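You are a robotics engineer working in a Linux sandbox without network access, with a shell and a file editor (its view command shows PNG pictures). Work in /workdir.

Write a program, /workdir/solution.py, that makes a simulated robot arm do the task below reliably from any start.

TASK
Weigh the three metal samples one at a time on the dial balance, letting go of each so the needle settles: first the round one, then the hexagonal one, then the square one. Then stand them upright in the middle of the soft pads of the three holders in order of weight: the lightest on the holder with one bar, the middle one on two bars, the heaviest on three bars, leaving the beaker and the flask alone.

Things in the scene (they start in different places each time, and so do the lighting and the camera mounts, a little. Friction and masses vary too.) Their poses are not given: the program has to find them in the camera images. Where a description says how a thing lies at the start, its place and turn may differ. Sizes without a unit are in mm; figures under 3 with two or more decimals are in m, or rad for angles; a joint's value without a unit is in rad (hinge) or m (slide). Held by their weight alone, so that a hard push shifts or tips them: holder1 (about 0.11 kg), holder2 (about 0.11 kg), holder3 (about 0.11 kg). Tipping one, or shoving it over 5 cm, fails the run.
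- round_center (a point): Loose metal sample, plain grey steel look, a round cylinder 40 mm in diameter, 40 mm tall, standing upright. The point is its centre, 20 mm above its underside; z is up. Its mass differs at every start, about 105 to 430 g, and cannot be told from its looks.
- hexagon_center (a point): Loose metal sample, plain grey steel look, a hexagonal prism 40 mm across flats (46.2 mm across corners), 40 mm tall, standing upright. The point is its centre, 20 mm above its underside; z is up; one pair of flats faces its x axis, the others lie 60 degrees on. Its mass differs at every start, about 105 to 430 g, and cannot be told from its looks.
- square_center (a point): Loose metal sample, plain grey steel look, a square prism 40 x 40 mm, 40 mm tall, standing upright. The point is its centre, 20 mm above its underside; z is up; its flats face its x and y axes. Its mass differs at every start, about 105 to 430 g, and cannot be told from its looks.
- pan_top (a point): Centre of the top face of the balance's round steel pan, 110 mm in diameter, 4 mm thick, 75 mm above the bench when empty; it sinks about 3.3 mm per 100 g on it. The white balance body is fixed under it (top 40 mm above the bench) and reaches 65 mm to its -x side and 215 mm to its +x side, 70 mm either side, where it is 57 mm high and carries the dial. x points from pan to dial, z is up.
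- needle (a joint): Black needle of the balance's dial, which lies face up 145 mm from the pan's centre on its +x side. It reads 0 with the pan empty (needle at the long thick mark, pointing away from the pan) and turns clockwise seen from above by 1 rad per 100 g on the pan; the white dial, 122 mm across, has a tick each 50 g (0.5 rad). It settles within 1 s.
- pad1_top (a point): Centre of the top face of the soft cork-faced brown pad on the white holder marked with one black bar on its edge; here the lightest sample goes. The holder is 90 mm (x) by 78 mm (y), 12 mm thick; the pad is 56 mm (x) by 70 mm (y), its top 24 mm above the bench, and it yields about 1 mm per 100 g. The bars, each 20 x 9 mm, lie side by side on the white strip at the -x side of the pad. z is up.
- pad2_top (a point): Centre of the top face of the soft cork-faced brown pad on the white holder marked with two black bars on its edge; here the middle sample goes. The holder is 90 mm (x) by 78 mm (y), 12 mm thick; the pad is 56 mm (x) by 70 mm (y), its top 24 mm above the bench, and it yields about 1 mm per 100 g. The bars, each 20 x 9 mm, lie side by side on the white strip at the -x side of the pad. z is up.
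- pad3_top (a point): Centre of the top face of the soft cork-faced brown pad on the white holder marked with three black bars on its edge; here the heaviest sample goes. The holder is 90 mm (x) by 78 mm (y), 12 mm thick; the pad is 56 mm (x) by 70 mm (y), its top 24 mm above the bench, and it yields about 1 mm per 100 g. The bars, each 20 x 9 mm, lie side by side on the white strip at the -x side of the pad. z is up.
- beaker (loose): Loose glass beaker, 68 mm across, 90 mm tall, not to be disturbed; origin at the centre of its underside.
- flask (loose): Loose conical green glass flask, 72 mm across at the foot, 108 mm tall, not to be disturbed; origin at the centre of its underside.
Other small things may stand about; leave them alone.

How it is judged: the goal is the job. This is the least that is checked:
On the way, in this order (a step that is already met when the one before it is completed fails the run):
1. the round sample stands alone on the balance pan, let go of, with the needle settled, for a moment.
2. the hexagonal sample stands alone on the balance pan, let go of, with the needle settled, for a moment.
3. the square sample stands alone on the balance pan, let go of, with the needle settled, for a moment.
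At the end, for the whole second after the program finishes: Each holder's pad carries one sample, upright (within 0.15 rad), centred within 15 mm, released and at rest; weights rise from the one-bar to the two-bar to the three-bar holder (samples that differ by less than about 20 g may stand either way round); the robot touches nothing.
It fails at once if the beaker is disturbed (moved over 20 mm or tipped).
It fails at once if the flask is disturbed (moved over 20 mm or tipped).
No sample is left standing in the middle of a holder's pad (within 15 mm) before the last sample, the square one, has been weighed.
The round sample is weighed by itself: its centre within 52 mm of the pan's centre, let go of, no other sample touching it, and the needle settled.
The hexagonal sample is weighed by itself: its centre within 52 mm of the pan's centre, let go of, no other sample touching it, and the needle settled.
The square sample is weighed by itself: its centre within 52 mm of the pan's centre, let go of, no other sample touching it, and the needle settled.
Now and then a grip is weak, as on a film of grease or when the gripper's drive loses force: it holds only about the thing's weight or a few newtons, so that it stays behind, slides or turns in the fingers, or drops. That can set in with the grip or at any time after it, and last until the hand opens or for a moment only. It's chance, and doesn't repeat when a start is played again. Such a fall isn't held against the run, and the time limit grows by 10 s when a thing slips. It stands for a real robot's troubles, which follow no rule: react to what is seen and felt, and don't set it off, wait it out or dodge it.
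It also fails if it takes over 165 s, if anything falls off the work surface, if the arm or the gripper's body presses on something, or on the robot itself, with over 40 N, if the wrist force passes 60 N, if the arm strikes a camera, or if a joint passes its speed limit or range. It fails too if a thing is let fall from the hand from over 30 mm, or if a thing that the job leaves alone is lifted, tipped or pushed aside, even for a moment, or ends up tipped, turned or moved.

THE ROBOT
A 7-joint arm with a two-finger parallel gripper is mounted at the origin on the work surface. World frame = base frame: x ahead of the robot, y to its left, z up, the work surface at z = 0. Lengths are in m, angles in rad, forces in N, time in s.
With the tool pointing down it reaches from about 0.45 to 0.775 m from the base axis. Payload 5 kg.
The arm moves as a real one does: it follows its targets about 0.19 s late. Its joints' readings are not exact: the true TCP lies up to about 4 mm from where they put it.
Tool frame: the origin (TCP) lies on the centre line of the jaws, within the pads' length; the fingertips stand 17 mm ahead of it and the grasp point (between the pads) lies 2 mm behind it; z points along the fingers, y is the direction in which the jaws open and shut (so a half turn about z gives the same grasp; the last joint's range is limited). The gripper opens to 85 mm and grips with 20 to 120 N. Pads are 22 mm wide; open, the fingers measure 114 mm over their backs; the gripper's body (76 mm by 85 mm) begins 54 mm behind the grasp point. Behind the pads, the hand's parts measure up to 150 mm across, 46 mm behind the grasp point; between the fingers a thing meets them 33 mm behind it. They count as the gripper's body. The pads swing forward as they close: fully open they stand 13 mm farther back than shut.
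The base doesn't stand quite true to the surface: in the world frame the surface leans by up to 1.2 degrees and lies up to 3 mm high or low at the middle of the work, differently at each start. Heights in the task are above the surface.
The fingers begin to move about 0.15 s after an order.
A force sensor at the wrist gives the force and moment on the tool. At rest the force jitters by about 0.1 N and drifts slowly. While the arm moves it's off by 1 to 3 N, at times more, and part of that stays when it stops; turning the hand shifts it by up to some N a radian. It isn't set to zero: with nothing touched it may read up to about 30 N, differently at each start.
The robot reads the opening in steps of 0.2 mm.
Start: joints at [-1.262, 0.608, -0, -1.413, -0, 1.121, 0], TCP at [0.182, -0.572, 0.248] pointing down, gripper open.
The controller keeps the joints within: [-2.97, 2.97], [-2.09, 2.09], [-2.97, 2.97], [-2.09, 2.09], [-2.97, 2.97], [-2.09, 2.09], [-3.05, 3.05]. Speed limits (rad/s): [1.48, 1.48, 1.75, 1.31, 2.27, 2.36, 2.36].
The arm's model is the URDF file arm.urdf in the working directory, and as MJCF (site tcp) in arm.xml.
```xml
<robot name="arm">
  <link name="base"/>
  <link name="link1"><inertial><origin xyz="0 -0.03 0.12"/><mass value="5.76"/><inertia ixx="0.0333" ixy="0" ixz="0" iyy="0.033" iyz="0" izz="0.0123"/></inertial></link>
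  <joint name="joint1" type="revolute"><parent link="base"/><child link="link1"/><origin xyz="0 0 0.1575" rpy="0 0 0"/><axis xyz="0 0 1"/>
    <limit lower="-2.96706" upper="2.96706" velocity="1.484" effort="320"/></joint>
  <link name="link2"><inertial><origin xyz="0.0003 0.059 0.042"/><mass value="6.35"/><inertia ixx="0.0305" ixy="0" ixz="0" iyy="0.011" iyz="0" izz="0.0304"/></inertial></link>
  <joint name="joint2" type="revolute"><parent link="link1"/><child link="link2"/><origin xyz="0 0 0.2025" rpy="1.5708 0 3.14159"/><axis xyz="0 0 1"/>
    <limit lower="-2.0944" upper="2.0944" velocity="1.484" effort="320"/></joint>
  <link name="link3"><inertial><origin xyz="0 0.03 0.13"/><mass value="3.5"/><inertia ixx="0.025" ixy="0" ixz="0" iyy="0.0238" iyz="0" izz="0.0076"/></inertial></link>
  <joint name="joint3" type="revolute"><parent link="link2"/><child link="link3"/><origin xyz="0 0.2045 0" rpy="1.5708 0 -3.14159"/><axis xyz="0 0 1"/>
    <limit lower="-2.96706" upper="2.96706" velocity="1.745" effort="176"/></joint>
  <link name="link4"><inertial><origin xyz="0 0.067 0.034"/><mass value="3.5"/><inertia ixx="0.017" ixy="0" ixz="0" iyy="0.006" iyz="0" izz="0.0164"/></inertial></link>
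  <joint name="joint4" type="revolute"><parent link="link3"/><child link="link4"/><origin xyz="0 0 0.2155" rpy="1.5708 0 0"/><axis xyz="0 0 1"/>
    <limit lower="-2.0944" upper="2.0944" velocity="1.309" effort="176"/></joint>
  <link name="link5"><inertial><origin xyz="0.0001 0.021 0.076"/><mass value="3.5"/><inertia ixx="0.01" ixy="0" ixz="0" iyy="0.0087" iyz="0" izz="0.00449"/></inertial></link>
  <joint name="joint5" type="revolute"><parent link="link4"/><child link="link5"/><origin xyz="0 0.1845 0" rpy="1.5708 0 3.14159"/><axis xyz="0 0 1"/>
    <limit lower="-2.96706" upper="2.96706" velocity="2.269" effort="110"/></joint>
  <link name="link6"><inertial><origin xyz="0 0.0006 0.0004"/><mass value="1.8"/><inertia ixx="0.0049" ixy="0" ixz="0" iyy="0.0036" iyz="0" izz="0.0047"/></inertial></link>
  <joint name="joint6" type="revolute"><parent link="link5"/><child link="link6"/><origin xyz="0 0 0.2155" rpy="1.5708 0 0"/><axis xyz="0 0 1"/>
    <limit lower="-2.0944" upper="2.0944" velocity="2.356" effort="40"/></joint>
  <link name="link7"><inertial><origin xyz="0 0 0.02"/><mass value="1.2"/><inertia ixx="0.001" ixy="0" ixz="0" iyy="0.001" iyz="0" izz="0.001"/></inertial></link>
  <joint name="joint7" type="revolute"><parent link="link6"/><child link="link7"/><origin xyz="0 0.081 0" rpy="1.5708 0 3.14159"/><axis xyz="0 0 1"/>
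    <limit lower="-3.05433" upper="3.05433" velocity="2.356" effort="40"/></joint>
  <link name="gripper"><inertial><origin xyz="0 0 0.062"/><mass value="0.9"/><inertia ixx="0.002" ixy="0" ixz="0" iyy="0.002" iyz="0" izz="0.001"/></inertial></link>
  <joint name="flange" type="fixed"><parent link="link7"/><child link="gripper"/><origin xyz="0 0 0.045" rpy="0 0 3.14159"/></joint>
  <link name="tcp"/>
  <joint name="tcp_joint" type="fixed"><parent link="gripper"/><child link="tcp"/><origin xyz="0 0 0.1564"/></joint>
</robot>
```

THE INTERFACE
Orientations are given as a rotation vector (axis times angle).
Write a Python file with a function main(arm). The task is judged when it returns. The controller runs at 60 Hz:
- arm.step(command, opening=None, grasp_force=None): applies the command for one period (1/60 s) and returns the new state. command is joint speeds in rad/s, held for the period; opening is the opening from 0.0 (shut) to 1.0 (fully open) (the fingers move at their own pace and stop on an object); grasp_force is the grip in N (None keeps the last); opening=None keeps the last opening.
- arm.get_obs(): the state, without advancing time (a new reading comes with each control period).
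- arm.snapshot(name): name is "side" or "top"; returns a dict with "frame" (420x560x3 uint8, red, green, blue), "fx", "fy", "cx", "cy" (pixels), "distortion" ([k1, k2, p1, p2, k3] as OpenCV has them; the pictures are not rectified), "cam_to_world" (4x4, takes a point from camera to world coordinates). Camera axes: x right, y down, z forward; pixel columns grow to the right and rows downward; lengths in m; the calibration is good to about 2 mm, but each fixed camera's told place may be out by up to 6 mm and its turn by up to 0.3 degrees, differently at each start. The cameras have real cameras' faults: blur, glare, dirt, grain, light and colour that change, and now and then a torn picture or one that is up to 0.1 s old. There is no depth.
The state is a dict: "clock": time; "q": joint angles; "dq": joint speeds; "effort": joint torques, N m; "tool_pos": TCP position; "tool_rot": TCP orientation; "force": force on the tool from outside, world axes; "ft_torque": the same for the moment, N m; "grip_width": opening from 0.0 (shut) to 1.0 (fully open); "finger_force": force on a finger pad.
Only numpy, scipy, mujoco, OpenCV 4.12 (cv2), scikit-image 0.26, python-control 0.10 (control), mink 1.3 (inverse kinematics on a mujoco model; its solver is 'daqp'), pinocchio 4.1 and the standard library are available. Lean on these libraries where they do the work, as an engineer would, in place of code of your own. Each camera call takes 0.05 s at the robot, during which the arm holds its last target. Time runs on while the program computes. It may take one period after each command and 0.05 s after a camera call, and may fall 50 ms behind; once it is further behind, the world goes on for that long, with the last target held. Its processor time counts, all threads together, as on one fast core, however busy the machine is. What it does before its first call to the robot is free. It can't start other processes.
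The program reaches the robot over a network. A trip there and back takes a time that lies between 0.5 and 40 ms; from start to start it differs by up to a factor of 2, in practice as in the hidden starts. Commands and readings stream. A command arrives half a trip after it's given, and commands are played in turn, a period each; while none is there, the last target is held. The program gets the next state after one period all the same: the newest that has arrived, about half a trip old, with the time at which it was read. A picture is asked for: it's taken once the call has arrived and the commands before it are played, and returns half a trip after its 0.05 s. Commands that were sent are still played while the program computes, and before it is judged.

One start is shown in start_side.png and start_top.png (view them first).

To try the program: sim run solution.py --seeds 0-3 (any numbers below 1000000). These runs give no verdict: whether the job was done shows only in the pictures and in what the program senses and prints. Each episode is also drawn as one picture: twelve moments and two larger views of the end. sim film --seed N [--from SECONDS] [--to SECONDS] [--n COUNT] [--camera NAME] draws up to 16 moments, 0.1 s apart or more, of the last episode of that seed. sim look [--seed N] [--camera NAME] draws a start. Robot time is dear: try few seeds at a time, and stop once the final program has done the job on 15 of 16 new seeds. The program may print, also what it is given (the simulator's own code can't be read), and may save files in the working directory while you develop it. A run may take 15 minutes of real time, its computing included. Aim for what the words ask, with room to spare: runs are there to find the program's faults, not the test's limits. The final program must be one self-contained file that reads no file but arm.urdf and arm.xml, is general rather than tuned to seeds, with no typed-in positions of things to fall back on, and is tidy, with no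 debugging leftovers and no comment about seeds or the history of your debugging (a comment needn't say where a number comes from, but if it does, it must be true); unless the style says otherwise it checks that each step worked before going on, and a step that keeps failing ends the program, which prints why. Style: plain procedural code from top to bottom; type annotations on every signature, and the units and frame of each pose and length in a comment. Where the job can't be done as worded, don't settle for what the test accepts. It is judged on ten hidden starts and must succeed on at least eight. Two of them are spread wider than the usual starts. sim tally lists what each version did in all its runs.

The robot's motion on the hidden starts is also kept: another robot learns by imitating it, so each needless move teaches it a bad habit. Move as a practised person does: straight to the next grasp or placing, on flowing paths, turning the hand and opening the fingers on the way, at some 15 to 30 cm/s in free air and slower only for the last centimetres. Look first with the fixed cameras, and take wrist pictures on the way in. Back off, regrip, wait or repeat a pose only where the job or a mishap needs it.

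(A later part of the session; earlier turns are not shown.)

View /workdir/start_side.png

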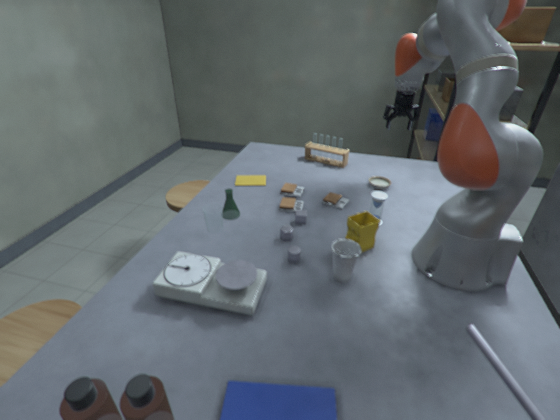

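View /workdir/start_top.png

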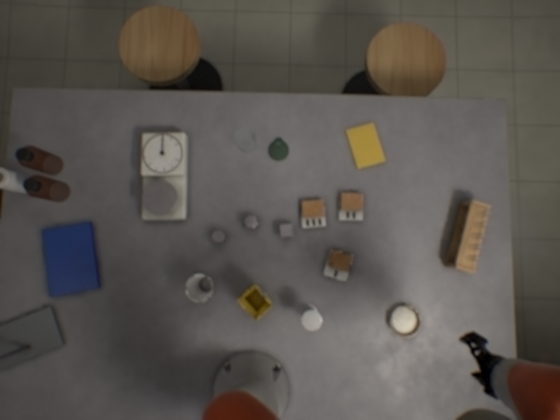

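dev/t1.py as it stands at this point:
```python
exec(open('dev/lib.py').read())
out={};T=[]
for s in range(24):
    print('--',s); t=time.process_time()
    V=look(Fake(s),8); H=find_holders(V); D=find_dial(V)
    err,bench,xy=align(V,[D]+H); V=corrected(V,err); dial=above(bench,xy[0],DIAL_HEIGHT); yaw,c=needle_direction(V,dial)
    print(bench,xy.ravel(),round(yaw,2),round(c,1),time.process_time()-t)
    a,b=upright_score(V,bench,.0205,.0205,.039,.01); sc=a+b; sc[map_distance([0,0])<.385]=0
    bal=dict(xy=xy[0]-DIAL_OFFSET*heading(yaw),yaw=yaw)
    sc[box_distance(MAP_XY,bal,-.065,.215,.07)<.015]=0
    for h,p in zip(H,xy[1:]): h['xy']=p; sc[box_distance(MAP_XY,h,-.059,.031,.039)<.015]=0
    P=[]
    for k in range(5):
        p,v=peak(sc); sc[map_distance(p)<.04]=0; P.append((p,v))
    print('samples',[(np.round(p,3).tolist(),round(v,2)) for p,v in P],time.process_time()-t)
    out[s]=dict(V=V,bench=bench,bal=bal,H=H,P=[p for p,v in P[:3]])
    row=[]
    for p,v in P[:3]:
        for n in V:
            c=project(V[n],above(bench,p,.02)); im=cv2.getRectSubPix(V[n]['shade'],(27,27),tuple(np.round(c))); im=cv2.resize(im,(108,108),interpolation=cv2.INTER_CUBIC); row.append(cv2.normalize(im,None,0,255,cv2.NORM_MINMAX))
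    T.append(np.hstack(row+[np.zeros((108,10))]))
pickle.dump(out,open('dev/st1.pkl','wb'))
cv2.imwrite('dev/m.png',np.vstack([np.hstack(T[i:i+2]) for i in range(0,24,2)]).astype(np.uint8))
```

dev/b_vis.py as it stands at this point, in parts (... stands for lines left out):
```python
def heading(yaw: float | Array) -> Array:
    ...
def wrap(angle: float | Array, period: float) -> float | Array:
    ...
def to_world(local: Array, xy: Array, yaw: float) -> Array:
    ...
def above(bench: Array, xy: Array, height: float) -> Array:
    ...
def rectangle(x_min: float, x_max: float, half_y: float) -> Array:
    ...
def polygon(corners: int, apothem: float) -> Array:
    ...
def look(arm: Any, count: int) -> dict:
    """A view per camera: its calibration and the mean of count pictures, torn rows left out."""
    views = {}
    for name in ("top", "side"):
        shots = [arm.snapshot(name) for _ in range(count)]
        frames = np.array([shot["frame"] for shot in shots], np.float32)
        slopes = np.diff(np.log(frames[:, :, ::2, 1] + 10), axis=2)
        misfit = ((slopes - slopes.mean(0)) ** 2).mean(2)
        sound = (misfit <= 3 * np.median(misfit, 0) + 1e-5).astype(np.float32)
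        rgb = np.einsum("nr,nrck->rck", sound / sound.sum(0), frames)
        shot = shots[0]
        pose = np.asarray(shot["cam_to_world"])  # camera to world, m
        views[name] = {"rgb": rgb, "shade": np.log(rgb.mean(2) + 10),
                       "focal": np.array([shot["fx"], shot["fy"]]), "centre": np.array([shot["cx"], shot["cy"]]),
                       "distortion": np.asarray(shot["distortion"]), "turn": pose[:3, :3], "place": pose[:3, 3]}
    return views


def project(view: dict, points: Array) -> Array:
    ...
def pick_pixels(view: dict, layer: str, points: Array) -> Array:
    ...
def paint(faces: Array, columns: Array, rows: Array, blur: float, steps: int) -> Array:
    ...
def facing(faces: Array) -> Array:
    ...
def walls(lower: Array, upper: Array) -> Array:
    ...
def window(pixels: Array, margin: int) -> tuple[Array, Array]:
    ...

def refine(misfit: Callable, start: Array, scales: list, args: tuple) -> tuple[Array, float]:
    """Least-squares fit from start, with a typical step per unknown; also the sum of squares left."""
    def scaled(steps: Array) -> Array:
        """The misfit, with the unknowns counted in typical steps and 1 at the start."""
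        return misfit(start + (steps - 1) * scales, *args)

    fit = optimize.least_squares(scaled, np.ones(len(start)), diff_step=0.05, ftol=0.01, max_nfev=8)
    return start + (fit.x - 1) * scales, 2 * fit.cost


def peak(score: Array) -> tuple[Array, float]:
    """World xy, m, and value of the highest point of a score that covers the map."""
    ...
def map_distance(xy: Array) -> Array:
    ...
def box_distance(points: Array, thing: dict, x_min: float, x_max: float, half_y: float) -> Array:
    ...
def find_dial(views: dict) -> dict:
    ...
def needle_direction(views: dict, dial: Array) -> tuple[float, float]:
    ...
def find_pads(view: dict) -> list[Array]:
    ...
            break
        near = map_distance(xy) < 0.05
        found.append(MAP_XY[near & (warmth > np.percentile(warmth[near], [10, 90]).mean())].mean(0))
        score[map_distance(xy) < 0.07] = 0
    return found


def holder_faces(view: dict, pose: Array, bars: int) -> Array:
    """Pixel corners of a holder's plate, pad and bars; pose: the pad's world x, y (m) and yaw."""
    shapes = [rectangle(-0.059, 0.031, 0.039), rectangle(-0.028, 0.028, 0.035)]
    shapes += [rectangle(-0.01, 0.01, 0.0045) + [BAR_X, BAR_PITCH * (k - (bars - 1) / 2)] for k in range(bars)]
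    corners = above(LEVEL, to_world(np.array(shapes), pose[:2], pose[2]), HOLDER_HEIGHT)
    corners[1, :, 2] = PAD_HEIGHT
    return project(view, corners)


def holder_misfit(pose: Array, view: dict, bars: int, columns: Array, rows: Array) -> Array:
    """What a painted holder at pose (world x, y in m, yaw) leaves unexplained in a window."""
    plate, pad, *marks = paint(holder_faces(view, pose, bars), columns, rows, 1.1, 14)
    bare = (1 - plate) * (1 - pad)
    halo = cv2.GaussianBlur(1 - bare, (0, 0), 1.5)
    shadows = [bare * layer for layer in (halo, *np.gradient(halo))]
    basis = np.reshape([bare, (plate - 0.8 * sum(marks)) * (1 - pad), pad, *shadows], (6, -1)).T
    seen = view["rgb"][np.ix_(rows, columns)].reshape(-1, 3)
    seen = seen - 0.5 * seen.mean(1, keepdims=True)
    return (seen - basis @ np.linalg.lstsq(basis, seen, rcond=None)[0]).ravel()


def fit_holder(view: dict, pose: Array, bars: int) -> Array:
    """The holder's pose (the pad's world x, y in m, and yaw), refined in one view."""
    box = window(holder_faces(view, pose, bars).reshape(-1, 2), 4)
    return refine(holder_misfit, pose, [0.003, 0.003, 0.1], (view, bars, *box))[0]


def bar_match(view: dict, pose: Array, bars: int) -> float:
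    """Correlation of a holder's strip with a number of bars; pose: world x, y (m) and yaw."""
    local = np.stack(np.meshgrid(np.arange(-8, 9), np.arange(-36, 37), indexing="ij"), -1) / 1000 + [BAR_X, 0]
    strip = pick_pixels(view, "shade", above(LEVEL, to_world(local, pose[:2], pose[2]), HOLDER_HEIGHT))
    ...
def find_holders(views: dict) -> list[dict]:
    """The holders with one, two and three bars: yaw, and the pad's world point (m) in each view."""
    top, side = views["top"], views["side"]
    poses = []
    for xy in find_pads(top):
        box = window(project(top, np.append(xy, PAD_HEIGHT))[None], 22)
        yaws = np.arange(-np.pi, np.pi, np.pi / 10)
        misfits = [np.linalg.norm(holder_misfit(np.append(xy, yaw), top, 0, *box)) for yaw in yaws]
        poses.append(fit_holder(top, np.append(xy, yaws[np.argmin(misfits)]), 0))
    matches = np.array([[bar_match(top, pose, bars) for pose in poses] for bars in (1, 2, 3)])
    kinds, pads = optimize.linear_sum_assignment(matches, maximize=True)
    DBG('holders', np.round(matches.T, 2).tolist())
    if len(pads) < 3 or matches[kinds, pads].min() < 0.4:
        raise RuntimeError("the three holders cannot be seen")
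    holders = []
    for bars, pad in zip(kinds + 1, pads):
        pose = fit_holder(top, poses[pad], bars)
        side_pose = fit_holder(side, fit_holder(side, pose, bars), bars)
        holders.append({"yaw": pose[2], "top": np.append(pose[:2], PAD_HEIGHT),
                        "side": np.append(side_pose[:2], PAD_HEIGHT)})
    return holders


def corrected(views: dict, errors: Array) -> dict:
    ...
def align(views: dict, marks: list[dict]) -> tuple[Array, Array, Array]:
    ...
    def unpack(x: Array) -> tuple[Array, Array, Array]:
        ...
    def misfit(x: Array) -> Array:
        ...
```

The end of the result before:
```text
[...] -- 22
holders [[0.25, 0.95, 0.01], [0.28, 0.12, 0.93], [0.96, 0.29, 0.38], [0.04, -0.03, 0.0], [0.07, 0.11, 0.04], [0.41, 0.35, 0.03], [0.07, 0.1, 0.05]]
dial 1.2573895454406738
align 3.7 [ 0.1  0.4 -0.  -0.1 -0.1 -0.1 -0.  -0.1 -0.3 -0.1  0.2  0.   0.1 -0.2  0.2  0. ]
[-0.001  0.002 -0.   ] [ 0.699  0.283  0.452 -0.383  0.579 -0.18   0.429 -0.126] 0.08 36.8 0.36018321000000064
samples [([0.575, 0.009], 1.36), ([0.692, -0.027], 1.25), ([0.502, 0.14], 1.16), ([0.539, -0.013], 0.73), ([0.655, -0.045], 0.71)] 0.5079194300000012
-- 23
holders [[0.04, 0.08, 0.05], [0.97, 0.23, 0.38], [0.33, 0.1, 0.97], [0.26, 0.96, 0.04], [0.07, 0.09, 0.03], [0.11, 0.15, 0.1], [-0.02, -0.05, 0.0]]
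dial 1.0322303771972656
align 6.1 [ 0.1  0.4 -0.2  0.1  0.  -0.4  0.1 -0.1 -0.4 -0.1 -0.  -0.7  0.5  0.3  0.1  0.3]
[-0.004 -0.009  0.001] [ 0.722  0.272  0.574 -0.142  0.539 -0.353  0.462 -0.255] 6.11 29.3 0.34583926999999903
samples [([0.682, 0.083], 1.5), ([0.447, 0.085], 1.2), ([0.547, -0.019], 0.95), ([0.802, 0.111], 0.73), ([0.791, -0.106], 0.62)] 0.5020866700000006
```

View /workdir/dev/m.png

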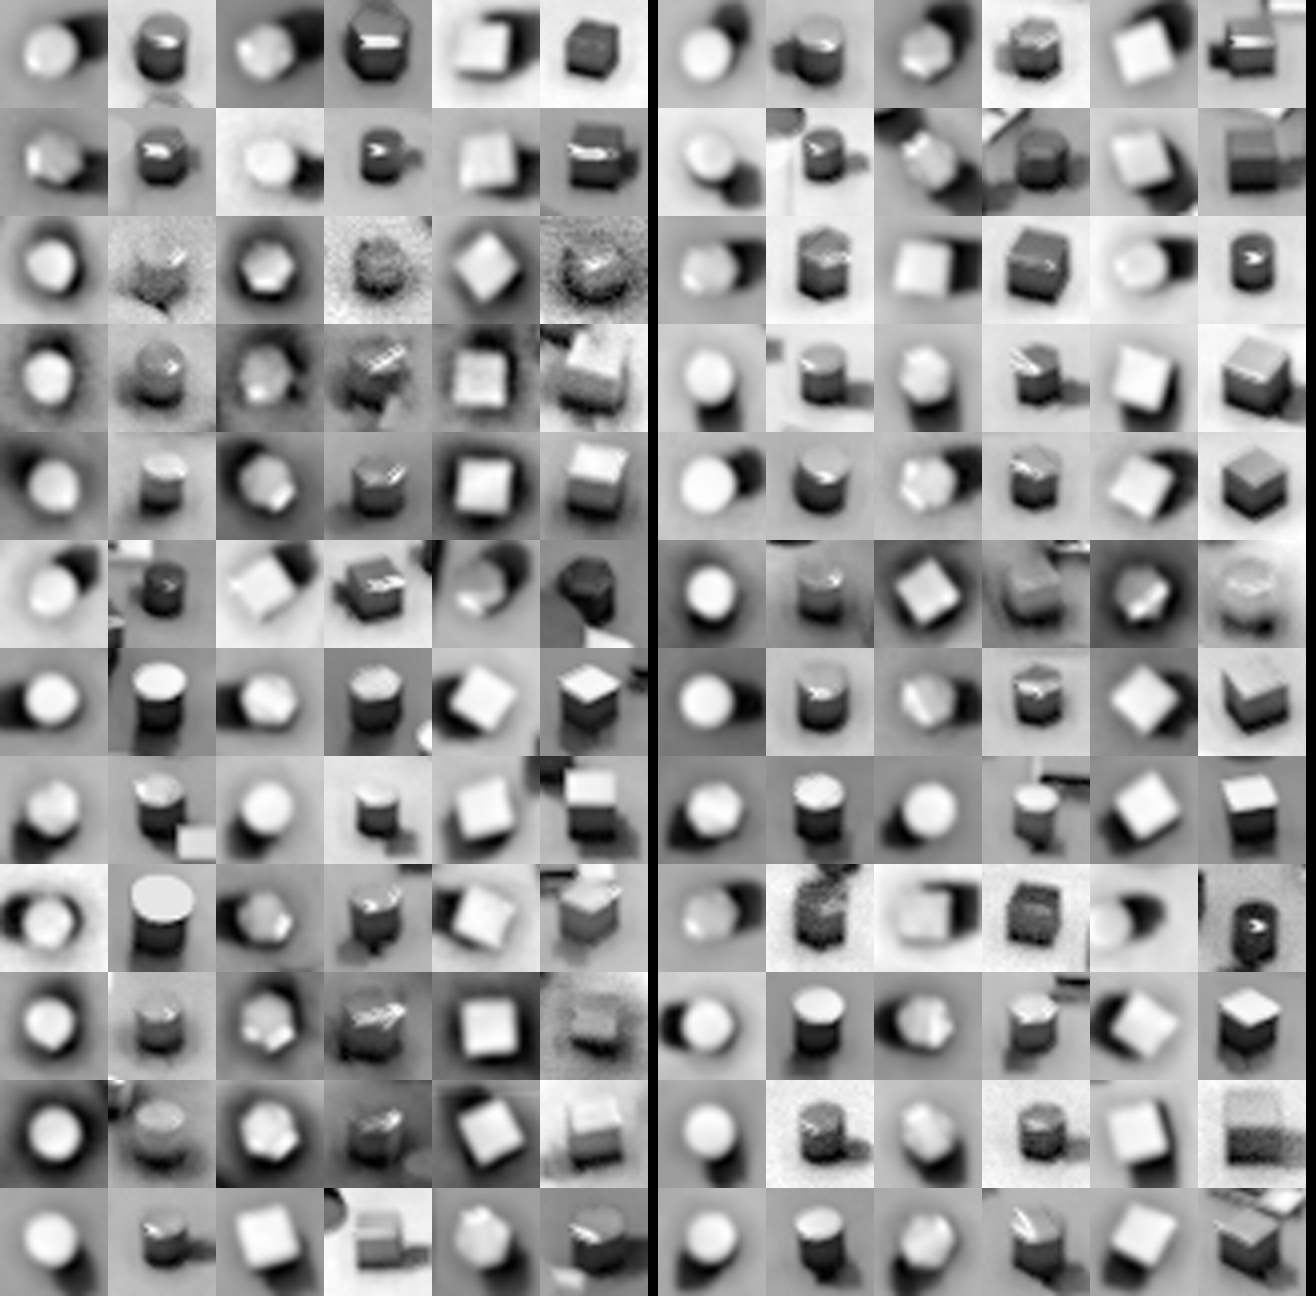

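```bash
cd /workdir; cat >> dev/c_samp.py <<'E'


def sample_layers(view: dict, bench: Array, pose: Array, corners: int, box: tuple, blur: float) -> tuple[Array, Array]:
    """A sample's silhouette and shading patterns in a window; pose: world x, y (m) and yaw."""
    lid, shoulder, foot = (project(view, above(bench, to_world(polygon(corners, apothem), pose[:2], pose[2]), height))
                           for apothem, height in ((SAMPLE_SIZE / 2 - CHAMFER, SAMPLE_SIZE),
                                                   (SAMPLE_SIZE / 2, SAMPLE_SIZE - CHAMFER), (SAMPLE_SIZE / 2, FOOT)))
    faces = np.concatenate([walls(shoulder, lid), walls(foot, shoulder)])
    shown = facing(faces)
    cover = np.zeros((2 * corners, len(box[0]) * len(box[1])))
    steps = int(np.ceil(40 / corners))
    cover[shown] = paint(faces[shown], *box, blur, steps).reshape(shown.sum(), -1)
    top = paint(lid[None], *box, blur, steps).ravel()
    normals = pose[2] + np.arange(corners) * 2 * np.pi / corners
    waves = np.vstack([np.ones(corners)] + [heading(k * normals).T for k in (1, 2, 3)])
    silhouette = top + cover.sum(0)
    return silhouette, np.vstack([10 * silhouette, 10 * top, WC * waves @ cover[:corners], WS * waves[:5] @ cover[corners:]])


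def sample_patch(view: dict, bench: Array, xy: Array, blur: float) -> dict:
    """The pixels round a sample at world xy (m), their weights, and smooth background patterns."""
    outline = np.vstack([project(view, above(bench, xy + polygon(12, 0.024), height)) for height in (0, SAMPLE_SIZE)])
    columns, rows = window(outline, 3)
    hull = cv2.convexHull(outline.astype(np.float32), clockwise=True)[:, 0]
    weight = np.clip(8 * paint(hull[None], columns, rows, 2.0, 4).ravel() - 0.3, 0, 1) * view["clear"][np.ix_(rows, columns)].ravel()
    bumps = [np.exp(-0.5 * ((axis - np.linspace(axis[0], axis[-1], NB)[:, None]) / (0.7 * len(axis) / (NB - 1))) ** 2)
             for axis in (rows, columns)]
    seen = view["shade"][np.ix_(rows, columns)].ravel()
    return {"view": view, "box": (columns, rows), "blur": blur, "weight": weight, "seen": (seen - np.median(seen)) * weight,
            "ground": np.einsum("ar,bc->abrc", *bumps).reshape(NB * NB, -1)}


def unexplained(patch: dict, patterns: Array) -> Array:
    """What is left of a patch after the best mix of some patterns."""
    weighted = patterns * patch["weight"]
    mix = np.linalg.solve(weighted @ weighted.T + RIDGE * np.eye(len(patterns)), weighted @ patch["seen"])
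    return patch["seen"] - mix @ weighted


def sample_misfit(pose: Array, patch: dict, bench: Array, corners: int) -> Array:
    """What a sample at pose (world x, y in m, yaw) leaves unexplained in a patch."""
    silhouette, shading = sample_layers(patch["view"], bench, pose, corners, patch["box"], patch["blur"])
    return unexplained(patch, np.vstack([shading, patch["ground"] * (1 - silhouette)]))


def fit_shapes(views: dict, bench: Array, xy: Array) -> list[dict]:
    """For each shape: the best world xy (m) and yaw near xy, and how much of both views it explains."""
    for attempt in range(2):
        patches = [sample_patch(views["top"], bench, xy, BT), sample_patch(views["side"], bench, xy, BS)]
        plain = np.array([np.linalg.norm(unexplained(patch, patch["ground"])) + 1e-3 for patch in patches])
        fits = []
        for corners in CORNERS.values():
            yaws = np.arange(0, 2 * np.pi / corners - 0.01, np.pi / 12)[:1 if corners > 6 else None]
            sizes = np.array([[np.linalg.norm(sample_misfit(np.append(xy, yaw), patch, bench, corners)) + 1e-3
                               for patch in patches] for yaw in yaws])
            best = np.argmin(sizes.prod(1))

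            def misfit(x: Array) -> Array:
                """Both views' misfits; x holds the pose and the side view's own xy shift, m."""
                return np.concatenate([sample_misfit(x[:3], patches[0], bench, corners) / sizes[best, 0],
                                       sample_misfit(x[:3] + [*x[3:], 0], patches[1], bench, corners) / sizes[best, 1],
                                       x[3:] / 0.03])

            x = refine(misfit, np.array([*xy, yaws[best], 0, 0]), [0.002, 0.002, 0.1, 0.002, 0.002], ())[0]
            left = np.array([np.linalg.norm(sample_misfit(pose, patch, bench, corners)) + 1e-3
                             for pose, patch in zip((x[:3], x[:3] + [*x[3:], 0]), patches)])
            fits.append({"xy": x[:2], "yaw": x[2], "shift": x[3:], "gain": np.log(plain / left)})
        found = max(fits, key=lambda fit: fit["gain"].sum())["xy"]
        if np.linalg.norm(found - xy) < 0.004:
            break
        xy = found
    return fits
E
cat > dev/t2.py <<'E'
exec(open('dev/lib.py').read())
LAB='RHS RHS HRS RHS RHS HSR RHS RHS RHS RHS RSH RSH RHS RHS HRS HRS RHS HSR RHS RHS RHS RHS RSH RHS'.split()
D=pickle.load(open('dev/st1.pkl','rb'))
FOOT=.001;WC=1;WS=.5;NB=6;RIDGE=.01;BT=1.1;BS=.7
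for a in sys.argv[2:]: exec(a)
M=[];G=[];SH=[]
for s,d in D.items():
    V=d['V'];b=d['bal']; t=time.process_time()
    for v in V.values():
        v['clear']=np.ones((420,560),np.float32)
        for o,h in ((rectangle(-.069,.219,.074),.041),(rectangle(.07,.219,.074),.058),(polygon(16,.059),.076)):
            cv2.fillConvexPoly(v['clear'],np.round(project(v,above(d['bench'],to_world(o,b['xy'],b['yaw']),h))).astype(np.int32),0)
    F=[fit_shapes(V,d['bench'],d['P'][LAB[s].index(k)]) for k in 'RHS']
    g=np.array([[f['gain'] for f in r] for r in F])
    m=g[0,0]+g[1,1]-g[0,1]-g[1,0]; M.append(m); G.append([g[i,i] for i in range(3)]); SH+=[F[i][i]['shift'] for i in range(3)]
    if sys.argv[1]=='v': print(s,'R',g[0,0]-g[0,1],'H',g[1,1]-g[1,0],'S',g[2,2]-g[2,:2].max(0),'gain',np.ravel(G[-1]).round(2),'yaw',np.degrees([F[1][1]['yaw'],F[2][2]['yaw']]).round(),round(time.process_time()-t,2))
M=np.array(M);print(sys.argv[2:],'margin',M.mean(0),M.min(0),np.sort(M.sum(1))[:4],'gain',np.mean(G,0).ravel(),np.mean(SH,0)*1e3,np.std(SH,0)*1e3)
E
export OPENBLAS_NUM_THREADS=1; python dev/t2.py v
printf '%s\n' CHAMFER=.0015 CHAMFER=.004 'BT=.9;BS=.55' 'BT=1.3;BS=.85' NB=8 NB=5 RIDGE=.1 RIDGE=.002 FOOT=.003 FOOT=0 | xargs -P4 -I{} python dev/t2.py q {}
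python - <<'E'
exec(open('dev/lib.py').read())
D=pickle.load(open('dev/st1.pkl','rb'));R=[]
for s in (0,3,8,12,16,18):
    d=D[s];R.append(np.hstack([cv2.resize(cv2.getRectSubPix(v['rgb'],(41,35),tuple(np.round(project(v,above(d['bench'],h['xy']-[.014,0],.012))))),None,fx=5,fy=5,interpolation=cv2.INTER_CUBIC) for h in d['H'] for v in d['V'].values()]))
cv2.imwrite('dev/m.png',np.vstack(R)[...,::-1].clip(0,255).astype(np.uint8))
E
```

View /workdir/dev/m.png

```text
0 R [0.42  0.103] H [ 0.159 -0.125] S [ 0.527 -0.075] gain [1.19 0.51 0.76 0.22 1.39 0.34] yaw [41. -3.] 0.57
1 R [ 0.294 -0.066] H [0.289 0.058] S [0.572 0.083] gain [1.29 0.24 1.11 0.4  1.49 0.34] yaw [27. 18.] 0.41
2 R [0.055 0.213] H [0.134 0.043] S [ 0.351 -0.197] gain [0.96 0.4  0.85 0.28 1.34 0.26] yaw [38.  8.] 0.64
3 R [0.289 0.079] H [ 0.155 -0.073] S [0.231 0.147] gain [0.87 0.37 0.58 0.01 1.31 0.47] yaw [36. 18.] 0.4
4 R [0.445 0.152] H [-0.092  0.083] S [ 0.033 -0.071] gain [ 1.39  0.23  0.57 -0.24  0.32 -0.31] yaw [-6. 42.] 0.71
5 R [0.093 0.382] H [0.136 0.096] S [0.177 0.194] gain [1.07 0.62 0.9  0.53 1.13 0.35] yaw [ 6. -5.] 0.39
6 R [0.231 0.022] H [ 0.014 -0.141] S [0.193 0.17 ] gain [ 1.23 -0.15  0.45 -0.14  0.98  0.01] yaw [-1.  0.] 0.6
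7 R [0.253 0.136] H [0.158 0.074] S [0.35 0.16] gain [1.33 0.39 1.05 0.31 1.3  0.26] yaw [17. 76.] 0.45
8 R [ 0.165 -0.221] H [0.214 0.073] S [0.06  0.126] gain [1.03 0.03 1.07 0.34 1.24 0.12] yaw [48. -3.] 0.49
9 R [0.236 0.111] H [0.319 0.069] S [0.226 0.154] gain [1.25 0.41 1.05 0.51 1.   0.31] yaw [11. 62.] 0.43
10 R [0.212 0.041] H [-0.275  0.057] S [ 0.489 -0.013] gain [1.24 0.38 0.19 0.59 0.98 0.14] yaw [18. 35.] 0.75
11 R [ 0.414 -0.012] H [-0.083  0.249] S [ 0.263 -0.028] gain [ 1.82 -0.16  0.3  -0.37  0.91 -0.37] yaw [ 9. 33.] 0.67
12 R [ 0.735 -0.036] H [0.179 0.415] S [0.587 0.373] gain [1.88 0.77 1.16 0.88 1.29 0.84] yaw [-1. 57.] 0.33
13 R [0.589 0.209] H [-0.042  0.066] S [0.346 0.156] gain [1.5  0.48 0.41 0.34 0.98 0.27] yaw [23. 48.] 0.74
14 R [0.285 0.099] H [-0.    -0.033] S [0.327 0.19 ] gain [1.55 0.64 0.9  0.28 1.55 0.51] yaw [32. 15.] 0.39
15 R [ 0.188 -0.055] H [0.02  0.233] S [0.76  0.522] gain [1.62 0.41 1.15 0.82 1.48 0.91] yaw [11. 34.] 0.43
16 R [ 0.248 -0.01 ] H [ 0.052 -0.068] S [0.28  0.172] gain [1.25 0.6  0.77 0.36 1.03 0.52] yaw [ 0. 65.] 0.55
17 R [0.064 0.113] H [-0.026  0.057] S [0.398 0.026] gain [0.17 0.07 0.7  0.41 1.26 0.35] yaw [11. -1.] 0.44
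18 R [0.374 0.068] H [0.307 0.017] S [ 0.23  -0.181] gain [ 1.44  0.15  1.    0.04  1.16 -0.46] yaw [38.  5.] 0.47
19 R [0.197 0.112] H [0.143 0.087] S [-0.061  0.348] gain [1.2  0.83 0.54 0.59 0.49 0.75] yaw [50. 52.] 0.38
20 R [ 0.227 -0.119] H [0.249 0.15 ] S [ 0.25  -0.029] gain [ 1.45 -0.29  1.2   0.42  1.03 -0.15] yaw [47. 27.] 0.42
21 R [0.304 0.106] H [0.179 0.106] S [0.592 0.399] gain [1.09 0.33 0.62 0.49 1.49 0.54] yaw [26. 15.] 0.4
22 R [0.511 0.043] H [0.121 0.103] S [0.154 0.002] gain [1.66 0.34 0.86 0.56 1.04 0.24] yaw [13. 17.] 0.38
23 R [ 0.533 -0.027] H [0.082 0.026] S [0.489 0.166] gain [1.36 0.68 0.96 0.2  1.06 0.46] yaw [ 3. 64.] 0.34
[] margin [0.406 0.128] [-0.064 -0.147] [0.035 0.127 0.208 0.222] gain [1.286 0.344 0.797 0.326 1.135 0.279] [-0.038 -2.251] [1.912 2.936]
['CHAMFER=.0015'] margin [0.397 0.133] [ 0.062 -0.133] [0.199 0.239 0.246 0.266] gain [1.251 0.319 0.746 0.309 1.119 0.26 ] [-0.061 -1.868] [2.055 2.917]
['BT=1.3;BS=.85'] margin [0.464 0.143] [ 0.011 -0.056] [0.014 0.148 0.191 0.213] gain [1.322 0.39  0.9   0.42  1.212 0.338] [-0.042 -2.841] [2.006 2.917]
['CHAMFER=.004'] margin [0.467 0.108] [-0.048 -0.327] [-0.166  0.092  0.238  0.242] gain [1.326 0.358 0.881 0.345 1.155 0.292] [-0.031 -2.761] [1.91  2.832]
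['BT=.9;BS=.55'] margin [0.354 0.138] [-0.053 -0.205] [0.145 0.175 0.202 0.217] gain [1.219 0.245 0.65  0.221 1.014 0.19 ] [-0.114 -1.172] [2.242 2.864]
['NB=5'] margin [0.415 0.119] [-0.088 -0.104] [-0.059  0.152  0.227  0.276] gain [1.314 0.389 0.889 0.433 1.243 0.342] [ 0.109 -2.08 ] [1.925 2.735]
['RIDGE=.1'] margin [0.421 0.114] [ 0.051 -0.198] [-0.147  0.165  0.207  0.265] gain [1.155 0.297 0.753 0.317 1.034 0.255] [ 0.154 -2.31 ] [2.015 2.881]
['RIDGE=.002'] margin [0.385 0.103] [-0.127 -0.429] [-0.07   0.132  0.157  0.161] gain [1.359 0.338 0.818 0.323 1.188 0.284] [-0.076 -2.132] [1.903 2.944]
['NB=8'] margin [0.412 0.103] [ 0.071 -0.177] [-0.024  0.05   0.12   0.173] gain [0.809 0.12  0.298 0.117 0.682 0.088] [-0.296 -1.937] [2.324 2.953]
['FOOT=.003'] margin [0.407 0.106] [-0.065 -0.175] [-0.16   0.154  0.158  0.205] gain [1.286 0.334 0.794 0.359 1.137 0.32 ] [-0.202 -1.903] [1.93 3.01]
['FOOT=0'] margin [0.406 0.14 ] [-0.066 -0.135] [-0.001  0.13   0.254  0.268] gain [1.285 0.33  0.798 0.317 1.134 0.252] [-0.036 -2.253] [1.953 2.996]
```

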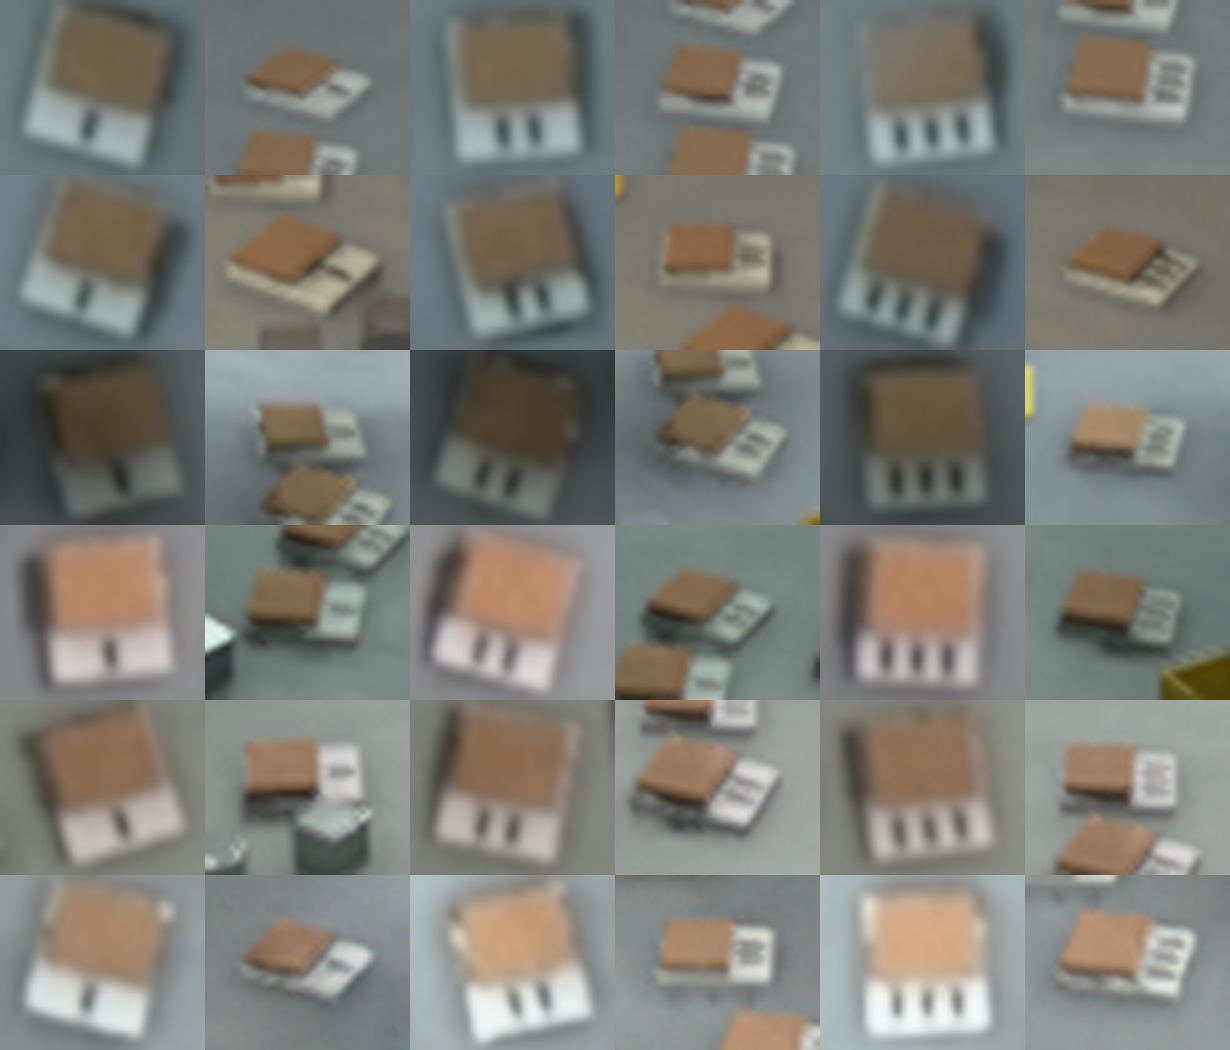

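```bash
cd /workdir; python - <<'E'
import pickle
LAB='RHS RHS HRS RHS RHS HSR RHS RHS RHS RHS RSH RSH RHS RHS HRS HRS RHS HSR RHS RHS RHS RHS RSH RHS'.split()
D=pickle.load(open('dev/st1.pkl','rb'))
pickle.dump({s:[d['P'][LAB[s].index(k)] for k in 'RHS'] for s,d in D.items()},open('dev/lab.pkl','wb'))
exec(open('dev/ed.py').read())
f='dev/b_vis.py'
setfn(f,'holder_faces','''
def holder_faces(view: dict, pose: Array, bars: int) -> Array:
    """Pixel corners of a holder's plate and pad (top and four walls each), then of its bars.

    pose: the pad's world x, y (m) and yaw.
    """
    def outline(corners: Array, height: float) -> Array:
        """Pixels of corners given in the pad's frame, m."""
        return project(view, above(LEVEL, to_world(corners, pose[:2], pose[2]), height))

    faces = []
    for extent, low, high in ((HOLDER_EXTENT, 0.0, HOLDER_HEIGHT), (PAD_EXTENT, PAD_UNDERSIDE, PAD_HEIGHT)):
        lid = outline(rectangle(*extent), high)
        faces += [lid, *walls(outline(rectangle(*extent), low), lid)]
    for y in BAR_PITCH * (np.arange(bars) - (bars - 1) / 2):
        faces.append(outline(rectangle(*BAR_EXTENT) + [BAR_X, y], HOLDER_HEIGHT))
    return np.array(faces)
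''')
setfn(f,'holder_misfit','''
def holder_misfit(pose: Array, view: dict, bars: int, columns: Array, rows: Array) -> Array:
    """What a painted holder at pose (world x, y in m, yaw) leaves unexplained in a window."""
    faces = holder_faces(view, pose, bars)
    cover = paint(faces, columns, rows, view["blur"], 14) * facing(faces)[:, None, None]
    plate, pad, marks = cover[:5].sum(0), cover[5:10].sum(0), cover[10:].sum(0)
    bare = (1 - plate) * (1 - pad)
    halo = cv2.GaussianBlur(1 - bare, (0, 0), 1.5)
    tints = [np.ones_like(pad), pad]
    shades = [*tints, cover[5], (cover[0] - 0.8 * marks) * (1 - pad), bare, *(bare * np.gradient(halo)), bare * halo]
    seen = view["rgb"][np.ix_(rows, columns)].reshape(-1, 3)
    left = []
    for layers, channel in ((tints, seen @ [1.5, -0.5, -1]), (shades, seen @ [0, 0.5, 0.5])):
        basis = np.reshape(layers, (len(layers), -1)).T
        left.append(channel - basis @ np.linalg.lstsq(basis, channel, rcond=None)[0])
    return np.concatenate(left)
''')
rep(f,'''        box = window(project(top, np.append(xy, PAD_HEIGHT))[None], 22)
        yaws = np.arange(-np.pi, np.pi, np.pi / 10)
        misfits = [np.linalg.norm(holder_misfit(np.append(xy, yaw), top, 0, *box)) for yaw in yaws]
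        poses.append(fit_holder(top, np.append(xy, yaws[np.argmin(misfits)]), 0))
''','''        ring = heading(np.radians(np.arange(360)))[:, None] * np.arange(0.044, 0.060, 0.002)[:, None]
        light = pick_pixels(top, "shade", above(LEVEL, xy + ring, HOLDER_HEIGHT)).mean(1)
        strip_side = np.radians(np.argmax(ndimage.uniform_filter1d(light, 90, mode="wrap")))
        poses.append(fit_holder(top, np.append(xy, strip_side - np.pi), 0))
''')
rep(f,'"shade": np.log(rgb.mean(2) + 10),','"shade": np.log(rgb.mean(2) + 10), "blur": BLUR[name],')
rep(f,'for name in ("top", "side"):','for name in BLUR:')
rep(f,'ftol=0.01, max_nfev=8','ftol=0.004, max_nfev=10')
rep('dev/a_head.py','BAR_X =','''PAD_UNDERSIDE = 0.016
HOLDER_EXTENT = (-0.059, 0.031, 0.039)
PAD_EXTENT = (-0.028, 0.028, 0.035)
BAR_EXTENT = (-0.010, 0.010, 0.0045)
BAR_X =''')
open('dev/a_head.py','a').write('BLUR = {"top": 1.2, "side": 0.75}  # pixels, by camera\n')
f='dev/c_samp.py'
rep(f,'return silhouette, np.vstack([10 * silhouette, 10 * top,','return silhouette, np.vstack([top, silhouette,')
rep(f,'np.vstack([shading, patch["ground"] * (1 - silhouette)])','np.vstack([shading, patch["ground"] * (1 - silhouette), WT * patch["ground"] * shading[0], WW * patch["ground"] * (silhouette - shading[0])])')
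rep(f,'return patch["seen"] - mix @ weighted','return np.concatenate([patch["seen"] - mix @ weighted, np.sqrt(RIDGE) * mix])')
rep(f,'''.ravel()
    return {"view"''','''.ravel()
    seen = np.minimum(seen, np.percentile(seen, CL))
    return {"view"''')
rep('dev/t2.py',"d['P'][LAB[s].index(k)]) for k in 'RHS']","min(d['P'],key=lambda p:np.linalg.norm(p-k))) for k in pickle.load(open('dev/lab.pkl','rb'))[s]]")
rep('dev/t2.py',"BT=1.1;BS=.7","BT=1.2;BS=.75;WT=.3;WW=.5;CL=100;CHAMFER=.0015")
E
export OPENBLAS_NUM_THREADS=1; python dev/t1.py > dev/t1.log; grep -A1 align dev/t1.log | grep -v '^--' | cut -c1-100; python dev/t2.py v
printf '%s\n' CHAMFER=.0025 WT=.1 WT=1 WW=.2 WC=.3 WC=3 WS=.15 CL=96 NB=8 RIDGE=.05 RIDGE=.002 'BT=1.4;BS=.6' | xargs -P4 -I{} python dev/t2.py q {}
```

```text
align 4.0 [ 0.2  0.4 -0.  -0.1 -0.1 -0.   0.  -0.1 -0.4  0.   0.2 -0.1  0.1 -0.2  0.1  0.1]
[ 0.002  0.011 -0.   ] [ 0.717  0.243  0.579 -0.383  0.556 -0.228  0.52  -0.103] 6.05 36.6 0.4712820
align 2.0 [ 0.1  0.1 -0.1  0.1  0.1 -0.2 -0.  -0.  -0.1  0.  -0.1 -0.2  0.2  0.4  0.  -0.1]
[-0.008  0.001  0.005] [ 0.704  0.365  0.677 -0.134  0.392 -0.183  0.556 -0.23 ] 0.26 30.9 0.4396254
align 3.5 [ 0.2  0.3 -0.1 -0.2 -0.1 -0.  -0.  -0.1 -0.3  0.1  0.2 -0.1  0.  -0.1  0.2 -0. ]
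[ 0.004  0.013 -0.002] [ 0.698  0.252  0.656 -0.198  0.388 -0.213  0.514 -0.226] 6.09 47.5 0.4808893
align 0.6 [ 0.1  0.1 -0.1 -0.1  0.  -0.  -0.  -0.  -0.1  0.   0.2 -0.1  0.   0.1  0.  -0.1]
[ 0.002  0.002 -0.001] [ 0.682  0.279  0.548 -0.101  0.615 -0.233  0.448 -0.299] 0.02 24.4 0.4487170
align 3.6 [ 0.1  0.4  0.1 -0.1 -0.1 -0.2 -0.  -0.1 -0.3 -0.1  0.1  0.2  0.3 -0.2  0.1  0. ]
[-0.008 -0.003  0.003] [ 0.737  0.265  0.38  -0.263  0.669 -0.213  0.506 -0.19 ] 6.1 29.7 0.45969272
align 2.2 [ 0.1  0.1 -0.1 -0.1 -0.   0.  -0.1 -0.1 -0.1  0.1  0.1 -0.1 -0.  -0.1  0.1 -0.1]
[ 0.004  0.015 -0.001] [ 0.731  0.298  0.576 -0.328  0.426 -0.155  0.691 -0.197] 6.19 36.5 0.4282424
align 0.7 [-0.  -0.2 -0.  -0.  -0.  -0.   0.   0.1  0.1  0.1  0.  -0.   0.  -0.1 -0.2  0. ]
[ 0.     0.002 -0.   ] [ 0.714  0.275  0.554 -0.248  0.661 -0.139  0.583 -0.398] 6.23 37.6 0.4451990
align 1.9 [ 0.1  0.1 -0.  -0.1 -0.   0.  -0.  -0.1 -0.1  0.1  0.1 -0.  -0.  -0.1  0.2 -0. ]
[ 0.004  0.011 -0.001] [ 0.719  0.301  0.404 -0.223  0.532 -0.225  0.578 -0.348] 6.16 33.3 0.4253099
align 1.4 [ 0.   0.2 -0.  -0.1  0.1  0.  -0.  -0.1 -0.2 -0.1  0.1  0.  -0.   0.2  0.1 -0.1]
[-0.004 -0.003  0.002] [ 0.696  0.345  0.455 -0.385  0.427 -0.27   0.635 -0.303] 0.18 44.9 0.4503233
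align 6.7 [ 0.   0.5  0.1 -0.2 -0.1 -0.1 -0.1 -0.1 -0.4 -0.2  0.2  0.2  0.1 -0.1  0.1 -0.2]
[-0.007 -0.006  0.002] [ 0.739  0.304  0.423 -0.216  0.593 -0.134  0.6   -0.282] 0.21 21.4 0.4837950
align 2.0 [ 0.1  0.2 -0.1 -0.1  0.1 -0.  -0.1 -0.1 -0.2 -0.   0.1 -0.1  0.   0.2  0.2 -0.2]
[-0.002  0.003  0.   ] [ 0.742  0.249  0.572 -0.175  0.479 -0.342  0.643 -0.297] 6.13 38.2 0.4783837
align 2.5 [-0.1 -0.2  0.   0.1 -0.  -0.1 -0.  -0.   0.2  0.  -0.1 -0.   0.1  0.   0.  -0. ]
[ 0.  0. -0.] [ 0.679  0.262  0.543 -0.266  0.57  -0.118  0.518 -0.387] 6.07 41.7 0.5364469100000004
align 2.4 [ 0.   0.3  0.  -0.1  0.  -0.2 -0.1 -0.1 -0.3 -0.1  0.1  0.2  0.3  0.2  0.1 -0.1]
[ 0.    -0.006 -0.001] [ 0.693  0.306  0.553 -0.153  0.55  -0.283  0.402 -0.238] 6.13 28.6 0.5187523
align 2.0 [ 0.1  0.2 -0.  -0.  -0.1 -0.   0.1 -0.1 -0.2 -0.   0.1 -0.1  0.1 -0.2  0.   0.3]
[-0.003  0.003  0.002] [ 0.737  0.303  0.518 -0.311  0.632 -0.176  0.478 -0.187] 6.19 43.3 0.4665057
align 2.3 [ 0.   0.2 -0.1 -0.2  0.  -0.1  0.1  0.  -0.2 -0.1  0.3 -0.3  0.1  0.2 -0.1  0.2]
[ 0.006 -0.004 -0.004] [ 0.729  0.315  0.42  -0.127  0.529 -0.257  0.7   -0.133] 0.24 23.6 0.4722582
align 2.1 [ 0.1  0.1  0.   0.  -0.1 -0.  -0.1 -0.  -0.1  0.1 -0.  -0.   0.  -0.1  0.1 -0.2]
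[ 0.005  0.012 -0.002] [ 0.717  0.286  0.568 -0.262  0.426 -0.221  0.613 -0.099] 6.08 30.3 0.5725028
align 2.9 [ 0.   0.2 -0.1 -0.2  0.1 -0.1  0.  -0.1 -0.2 -0.1  0.2 -0.1  0.1  0.2  0.1  0.1]
[-0.005 -0.004  0.003] [ 0.716  0.274  0.637 -0.143  0.459 -0.12   0.482 -0.239] 6.23 37.0 0.5144579
align 3.3 [ 0.2  0.   0.  -0.1 -0.  -0.1 -0.  -0.  -0.1  0.2  0.1  0.   0.1 -0.1  0.1  0. ]
[ 0.006  0.011 -0.001] [ 0.73   0.263  0.465 -0.294  0.447 -0.14   0.608 -0.218] 6.21 22.8 0.5888626
align 1.4 [ 0.1  0.1 -0.1 -0.1  0.  -0.1 -0.1  0.  -0.1  0.   0.1 -0.2  0.1  0.2 -0.  -0.1]
[ 0.004  0.007 -0.003] [ 0.7    0.282  0.542 -0.254  0.688 -0.172  0.597 -0.047] 6.07 34.7 0.5094953
align 1.5 [ 0.1 -0.  -0.   0.1 -0.  -0.1 -0.  -0.1 -0.   0.1 -0.1 -0.   0.1 -0.   0.1 -0. ]
[ 0.004  0.012 -0.   ] [ 0.704  0.296  0.365 -0.265  0.64  -0.175  0.498 -0.267] 6.07 38.4 0.5248531
align 2.6 [-0.   0.1 -0.1 -0.1  0.  -0.1  0.1 -0.  -0.1 -0.1  0.1 -0.3  0.2  0.1 -0.   0.3]
[ 0.005 -0.01  -0.004] [ 0.696  0.292  0.395 -0.186  0.537 -0.223  0.651 -0.32 ] 0.02 39.5 0.4527067
align 5.3 [ 0.1  0.5 -0.  -0.1 -0.1  0.   0.1 -0.1 -0.4 -0.1  0.2  0.1  0.  -0.2  0.1  0.2]
[-0.007 -0.006  0.003] [ 0.727  0.277  0.502 -0.261  0.655 -0.258  0.374 -0.418] 6.11 31.2 0.5670861
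align 2.5 [ 0.   0.4 -0.  -0.1 -0.  -0.1  0.1 -0.1 -0.3 -0.2  0.2 -0.1  0.1 -0.   0.1  0.2]
[-0.005 -0.005  0.002] [ 0.7    0.283  0.453 -0.384  0.58  -0.181  0.429 -0.128] 0.09 34.6 0.4726014
align 3.2 [ 0.   0.4  0.  -0.1 -0.  -0.2 -0.  -0.1 -0.4 -0.2  0.1  0.1  0.3  0.   0.1 -0. ]
[-0.002 -0.007  0.   ] [ 0.722  0.273  0.576 -0.142  0.539 -0.35   0.462 -0.253] 6.12 30.7 0.4194443
0 R [0.082 0.164] H [0.159 0.08 ] S [0.713 0.39 ] gain [1.2  0.96 1.06 0.81 1.56 1.14] yaw [43. -4.] 0.78
1 R [0.175 0.099] H [0.474 0.169] S [0.765 0.097] gain [1.37 0.68 1.44 0.87 1.3  0.67] yaw [29. 18.] 0.64
2 R [-0.031  0.219] H [0.257 0.108] S [ 0.339 -0.046] gain [0.94 0.87 1.04 0.75 1.4  0.61] yaw [39.  7.] 0.77
3 R [0.019 0.073] H [0.259 0.116] S [0.484 0.447] gain [0.85 0.78 0.75 0.7  1.54 1.17] yaw [38. 18.] 0.62
4 R [0.19  0.036] H [0.384 0.074] S [0.57  0.063] gain [1.51 0.49 1.4  0.4  1.1  0.3 ] yaw [-2. 41.] 0.6
5 R [-0.079  0.206] H [0.122 0.262] S [0.379 0.369] gain [0.96 0.96 1.12 1.12 1.51 0.97] yaw [ 9. -5.] 0.64
6 R [0.088 0.053] H [0.187 0.002] S [0.5   0.234] gain [1.26 0.65 0.87 0.4  1.34 0.77] yaw [ 4. -2.] 0.63
7 R [0.055 0.166] H [0.219 0.085] S [0.407 0.337] gain [1.26 0.88 1.34 0.8  1.4  0.87] yaw [20. 76.] 0.83
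8 R [0.157 0.002] H [0.407 0.204] S [0.816 0.454] gain [1.57 1.05 1.48 0.82 1.83 1.21] yaw [47. -3.] 0.61
9 R [0.066 0.155] H [0.348 0.079] S [0.374 0.719] gain [1.17 0.78 1.12 1.   1.18 1.09] yaw [13. 61.] 0.55
10 R [0.194 0.024] H [0.107 0.346] S [0.514 0.106] gain [1.33 0.67 0.97 0.93 1.04 0.54] yaw [39. 37.] 1.17
11 R [0.212 0.179] H [0.357 0.084] S [0.714 0.157] gain [1.68 0.81 1.17 0.7  1.37 0.69] yaw [12. 36.] 0.68
12 R [0.38  0.063] H [0.208 0.279] S [0.594 0.461] gain [1.68 1.03 1.36 1.11 1.25 1.06] yaw [-2. 57.] 0.59
13 R [0.353 0.237] H [0.15  0.183] S [0.623 0.526] gain [1.59 0.96 1.01 0.97 1.21 1.16] yaw [24. 48.] 0.76
14 R [0.12  0.117] H [0.162 0.04 ] S [0.406 0.378] gain [1.53 1.06 1.26 0.57 1.52 0.95] yaw [31. 16.] 0.63
15 R [0.238 0.076] H [0.201 0.064] S [0.715 0.479] gain [1.59 0.71 1.36 1.1  1.49 1.21] yaw [11. 34.] 0.49
16 R [0.176 0.065] H [0.052 0.211] S [0.387 0.195] gain [1.42 0.87 1.04 0.82 1.2  0.63] yaw [ 2. 65.] 0.6
17 R [-0.043  0.102] H [0.112 0.116] S [0.629 0.265] gain [0.98 0.69 1.06 0.86 1.38 0.98] yaw [14. -0.] 0.58
18 R [0.109 0.081] H [0.416 0.043] S [0.786 0.002] gain [1.49 0.74 1.22 0.63 1.59 0.51] yaw [37.  6.] 0.57
19 R [-0.006  0.181] H [0.272 0.267] S [0.732 0.424] gain [1.2  1.12 1.04 0.94 1.28 1.02] yaw [52. 55.] 0.65
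20 R [0.416 0.026] H [0.475 0.076] S [0.662 0.363] gain [1.84 0.78 1.41 0.92 1.37 1.05] yaw [46. 27.] 0.59
21 R [0.24  0.083] H [0.279 0.113] S [0.505 0.363] gain [1.39 0.78 1.07 0.96 1.41 1.  ] yaw [26. 15.] 0.63
22 R [0.281 0.184] H [0.292 0.035] S [0.349 0.164] gain [1.65 0.79 1.18 0.8  1.19 0.78] yaw [14. 17.] 0.68
23 R [ 0.219 -0.024] H [0.256 0.097] S [0.638 0.365] gain [1.37 0.93 1.19 0.68 1.37 0.82] yaw [ 2. 65.] 0.99
[] margin [0.407 0.237] [0.043 0.056] [0.287 0.33  0.438 0.466] gain [1.368 0.835 1.165 0.82  1.367 0.885] [-0.89  -0.998] [1.315 1.702]
['WW=.2'] margin [0.451 0.242] [0.049 0.056] [0.283 0.376 0.429 0.46 ] gain [1.343 0.751 1.124 0.767 1.312 0.804] [-0.781 -1.027] [1.287 1.772]
['WT=1'] margin [0.367 0.225] [-0.013  0.057] [0.213 0.332 0.353 0.405] gain [1.402 0.857 1.271 0.862 1.401 0.91 ] [-0.79  -0.869] [1.3   1.715]
['CHAMFER=.0025'] margin [0.43  0.243] [0.025 0.064] [0.376 0.397 0.455 0.495] gain [1.375 0.853 1.202 0.839 1.378 0.9  ] [-0.763 -1.375] [1.295 1.556]
['WT=.1'] margin [0.41  0.223] [0.081 0.02 ] [0.255 0.437 0.444 0.496] gain [1.329 0.818 1.057 0.772 1.319 0.87 ] [-0.961 -0.967] [1.354 1.483]
['WC=.3'] margin [0.35  0.218] [0.011 0.048] [0.274 0.326 0.387 0.397] gain [1.329 0.798 1.09  0.791 1.332 0.873] [-1.041 -1.066] [1.432 1.798]
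['CL=96'] margin [0.401 0.25 ] [0.063 0.083] [0.304 0.428 0.434 0.437] gain [1.363 0.844 1.14  0.816 1.36  0.881] [-0.941 -0.958] [1.301 1.779]
['WC=3'] margin [0.44  0.225] [0.036 0.062] [0.244 0.317 0.362 0.432] gain [1.398 0.848 1.2   0.822 1.37  0.892] [-0.712 -0.906] [1.274 1.7  ]
['WS=.15'] margin [0.386 0.204] [0.041 0.012] [0.295 0.316 0.318 0.393] gain [1.35  0.782 1.147 0.818 1.335 0.881] [-0.935 -1.051] [1.385 1.742]
['RIDGE=.002'] margin [0.383 0.191] [-0.055  0.029] [0.238 0.266 0.289 0.32 ] gain [1.582 0.938 1.392 0.908 1.58  0.98 ] [-0.875 -0.608] [1.372 1.756]
['RIDGE=.05'] margin [0.305 0.205] [0.052 0.02 ] [0.22  0.265 0.317 0.327] gain [1.105 0.684 0.891 0.708 1.093 0.76 ] [-0.882 -1.229] [1.364 1.884]
['BT=1.4;BS=.6'] margin [0.302 0.207] [0.027 0.016] [0.243 0.326 0.329 0.358] gain [1.267 0.775 1.08  0.758 1.267 0.816] [-1.075 -0.752] [1.291 1.889]
['NB=8'] margin [0.343 0.166] [-0.029 -0.011] [0.162 0.239 0.262 0.317] gain [0.972 0.727 0.764 0.711 0.966 0.822] [-1.036 -0.686] [1.413 1.887]
```

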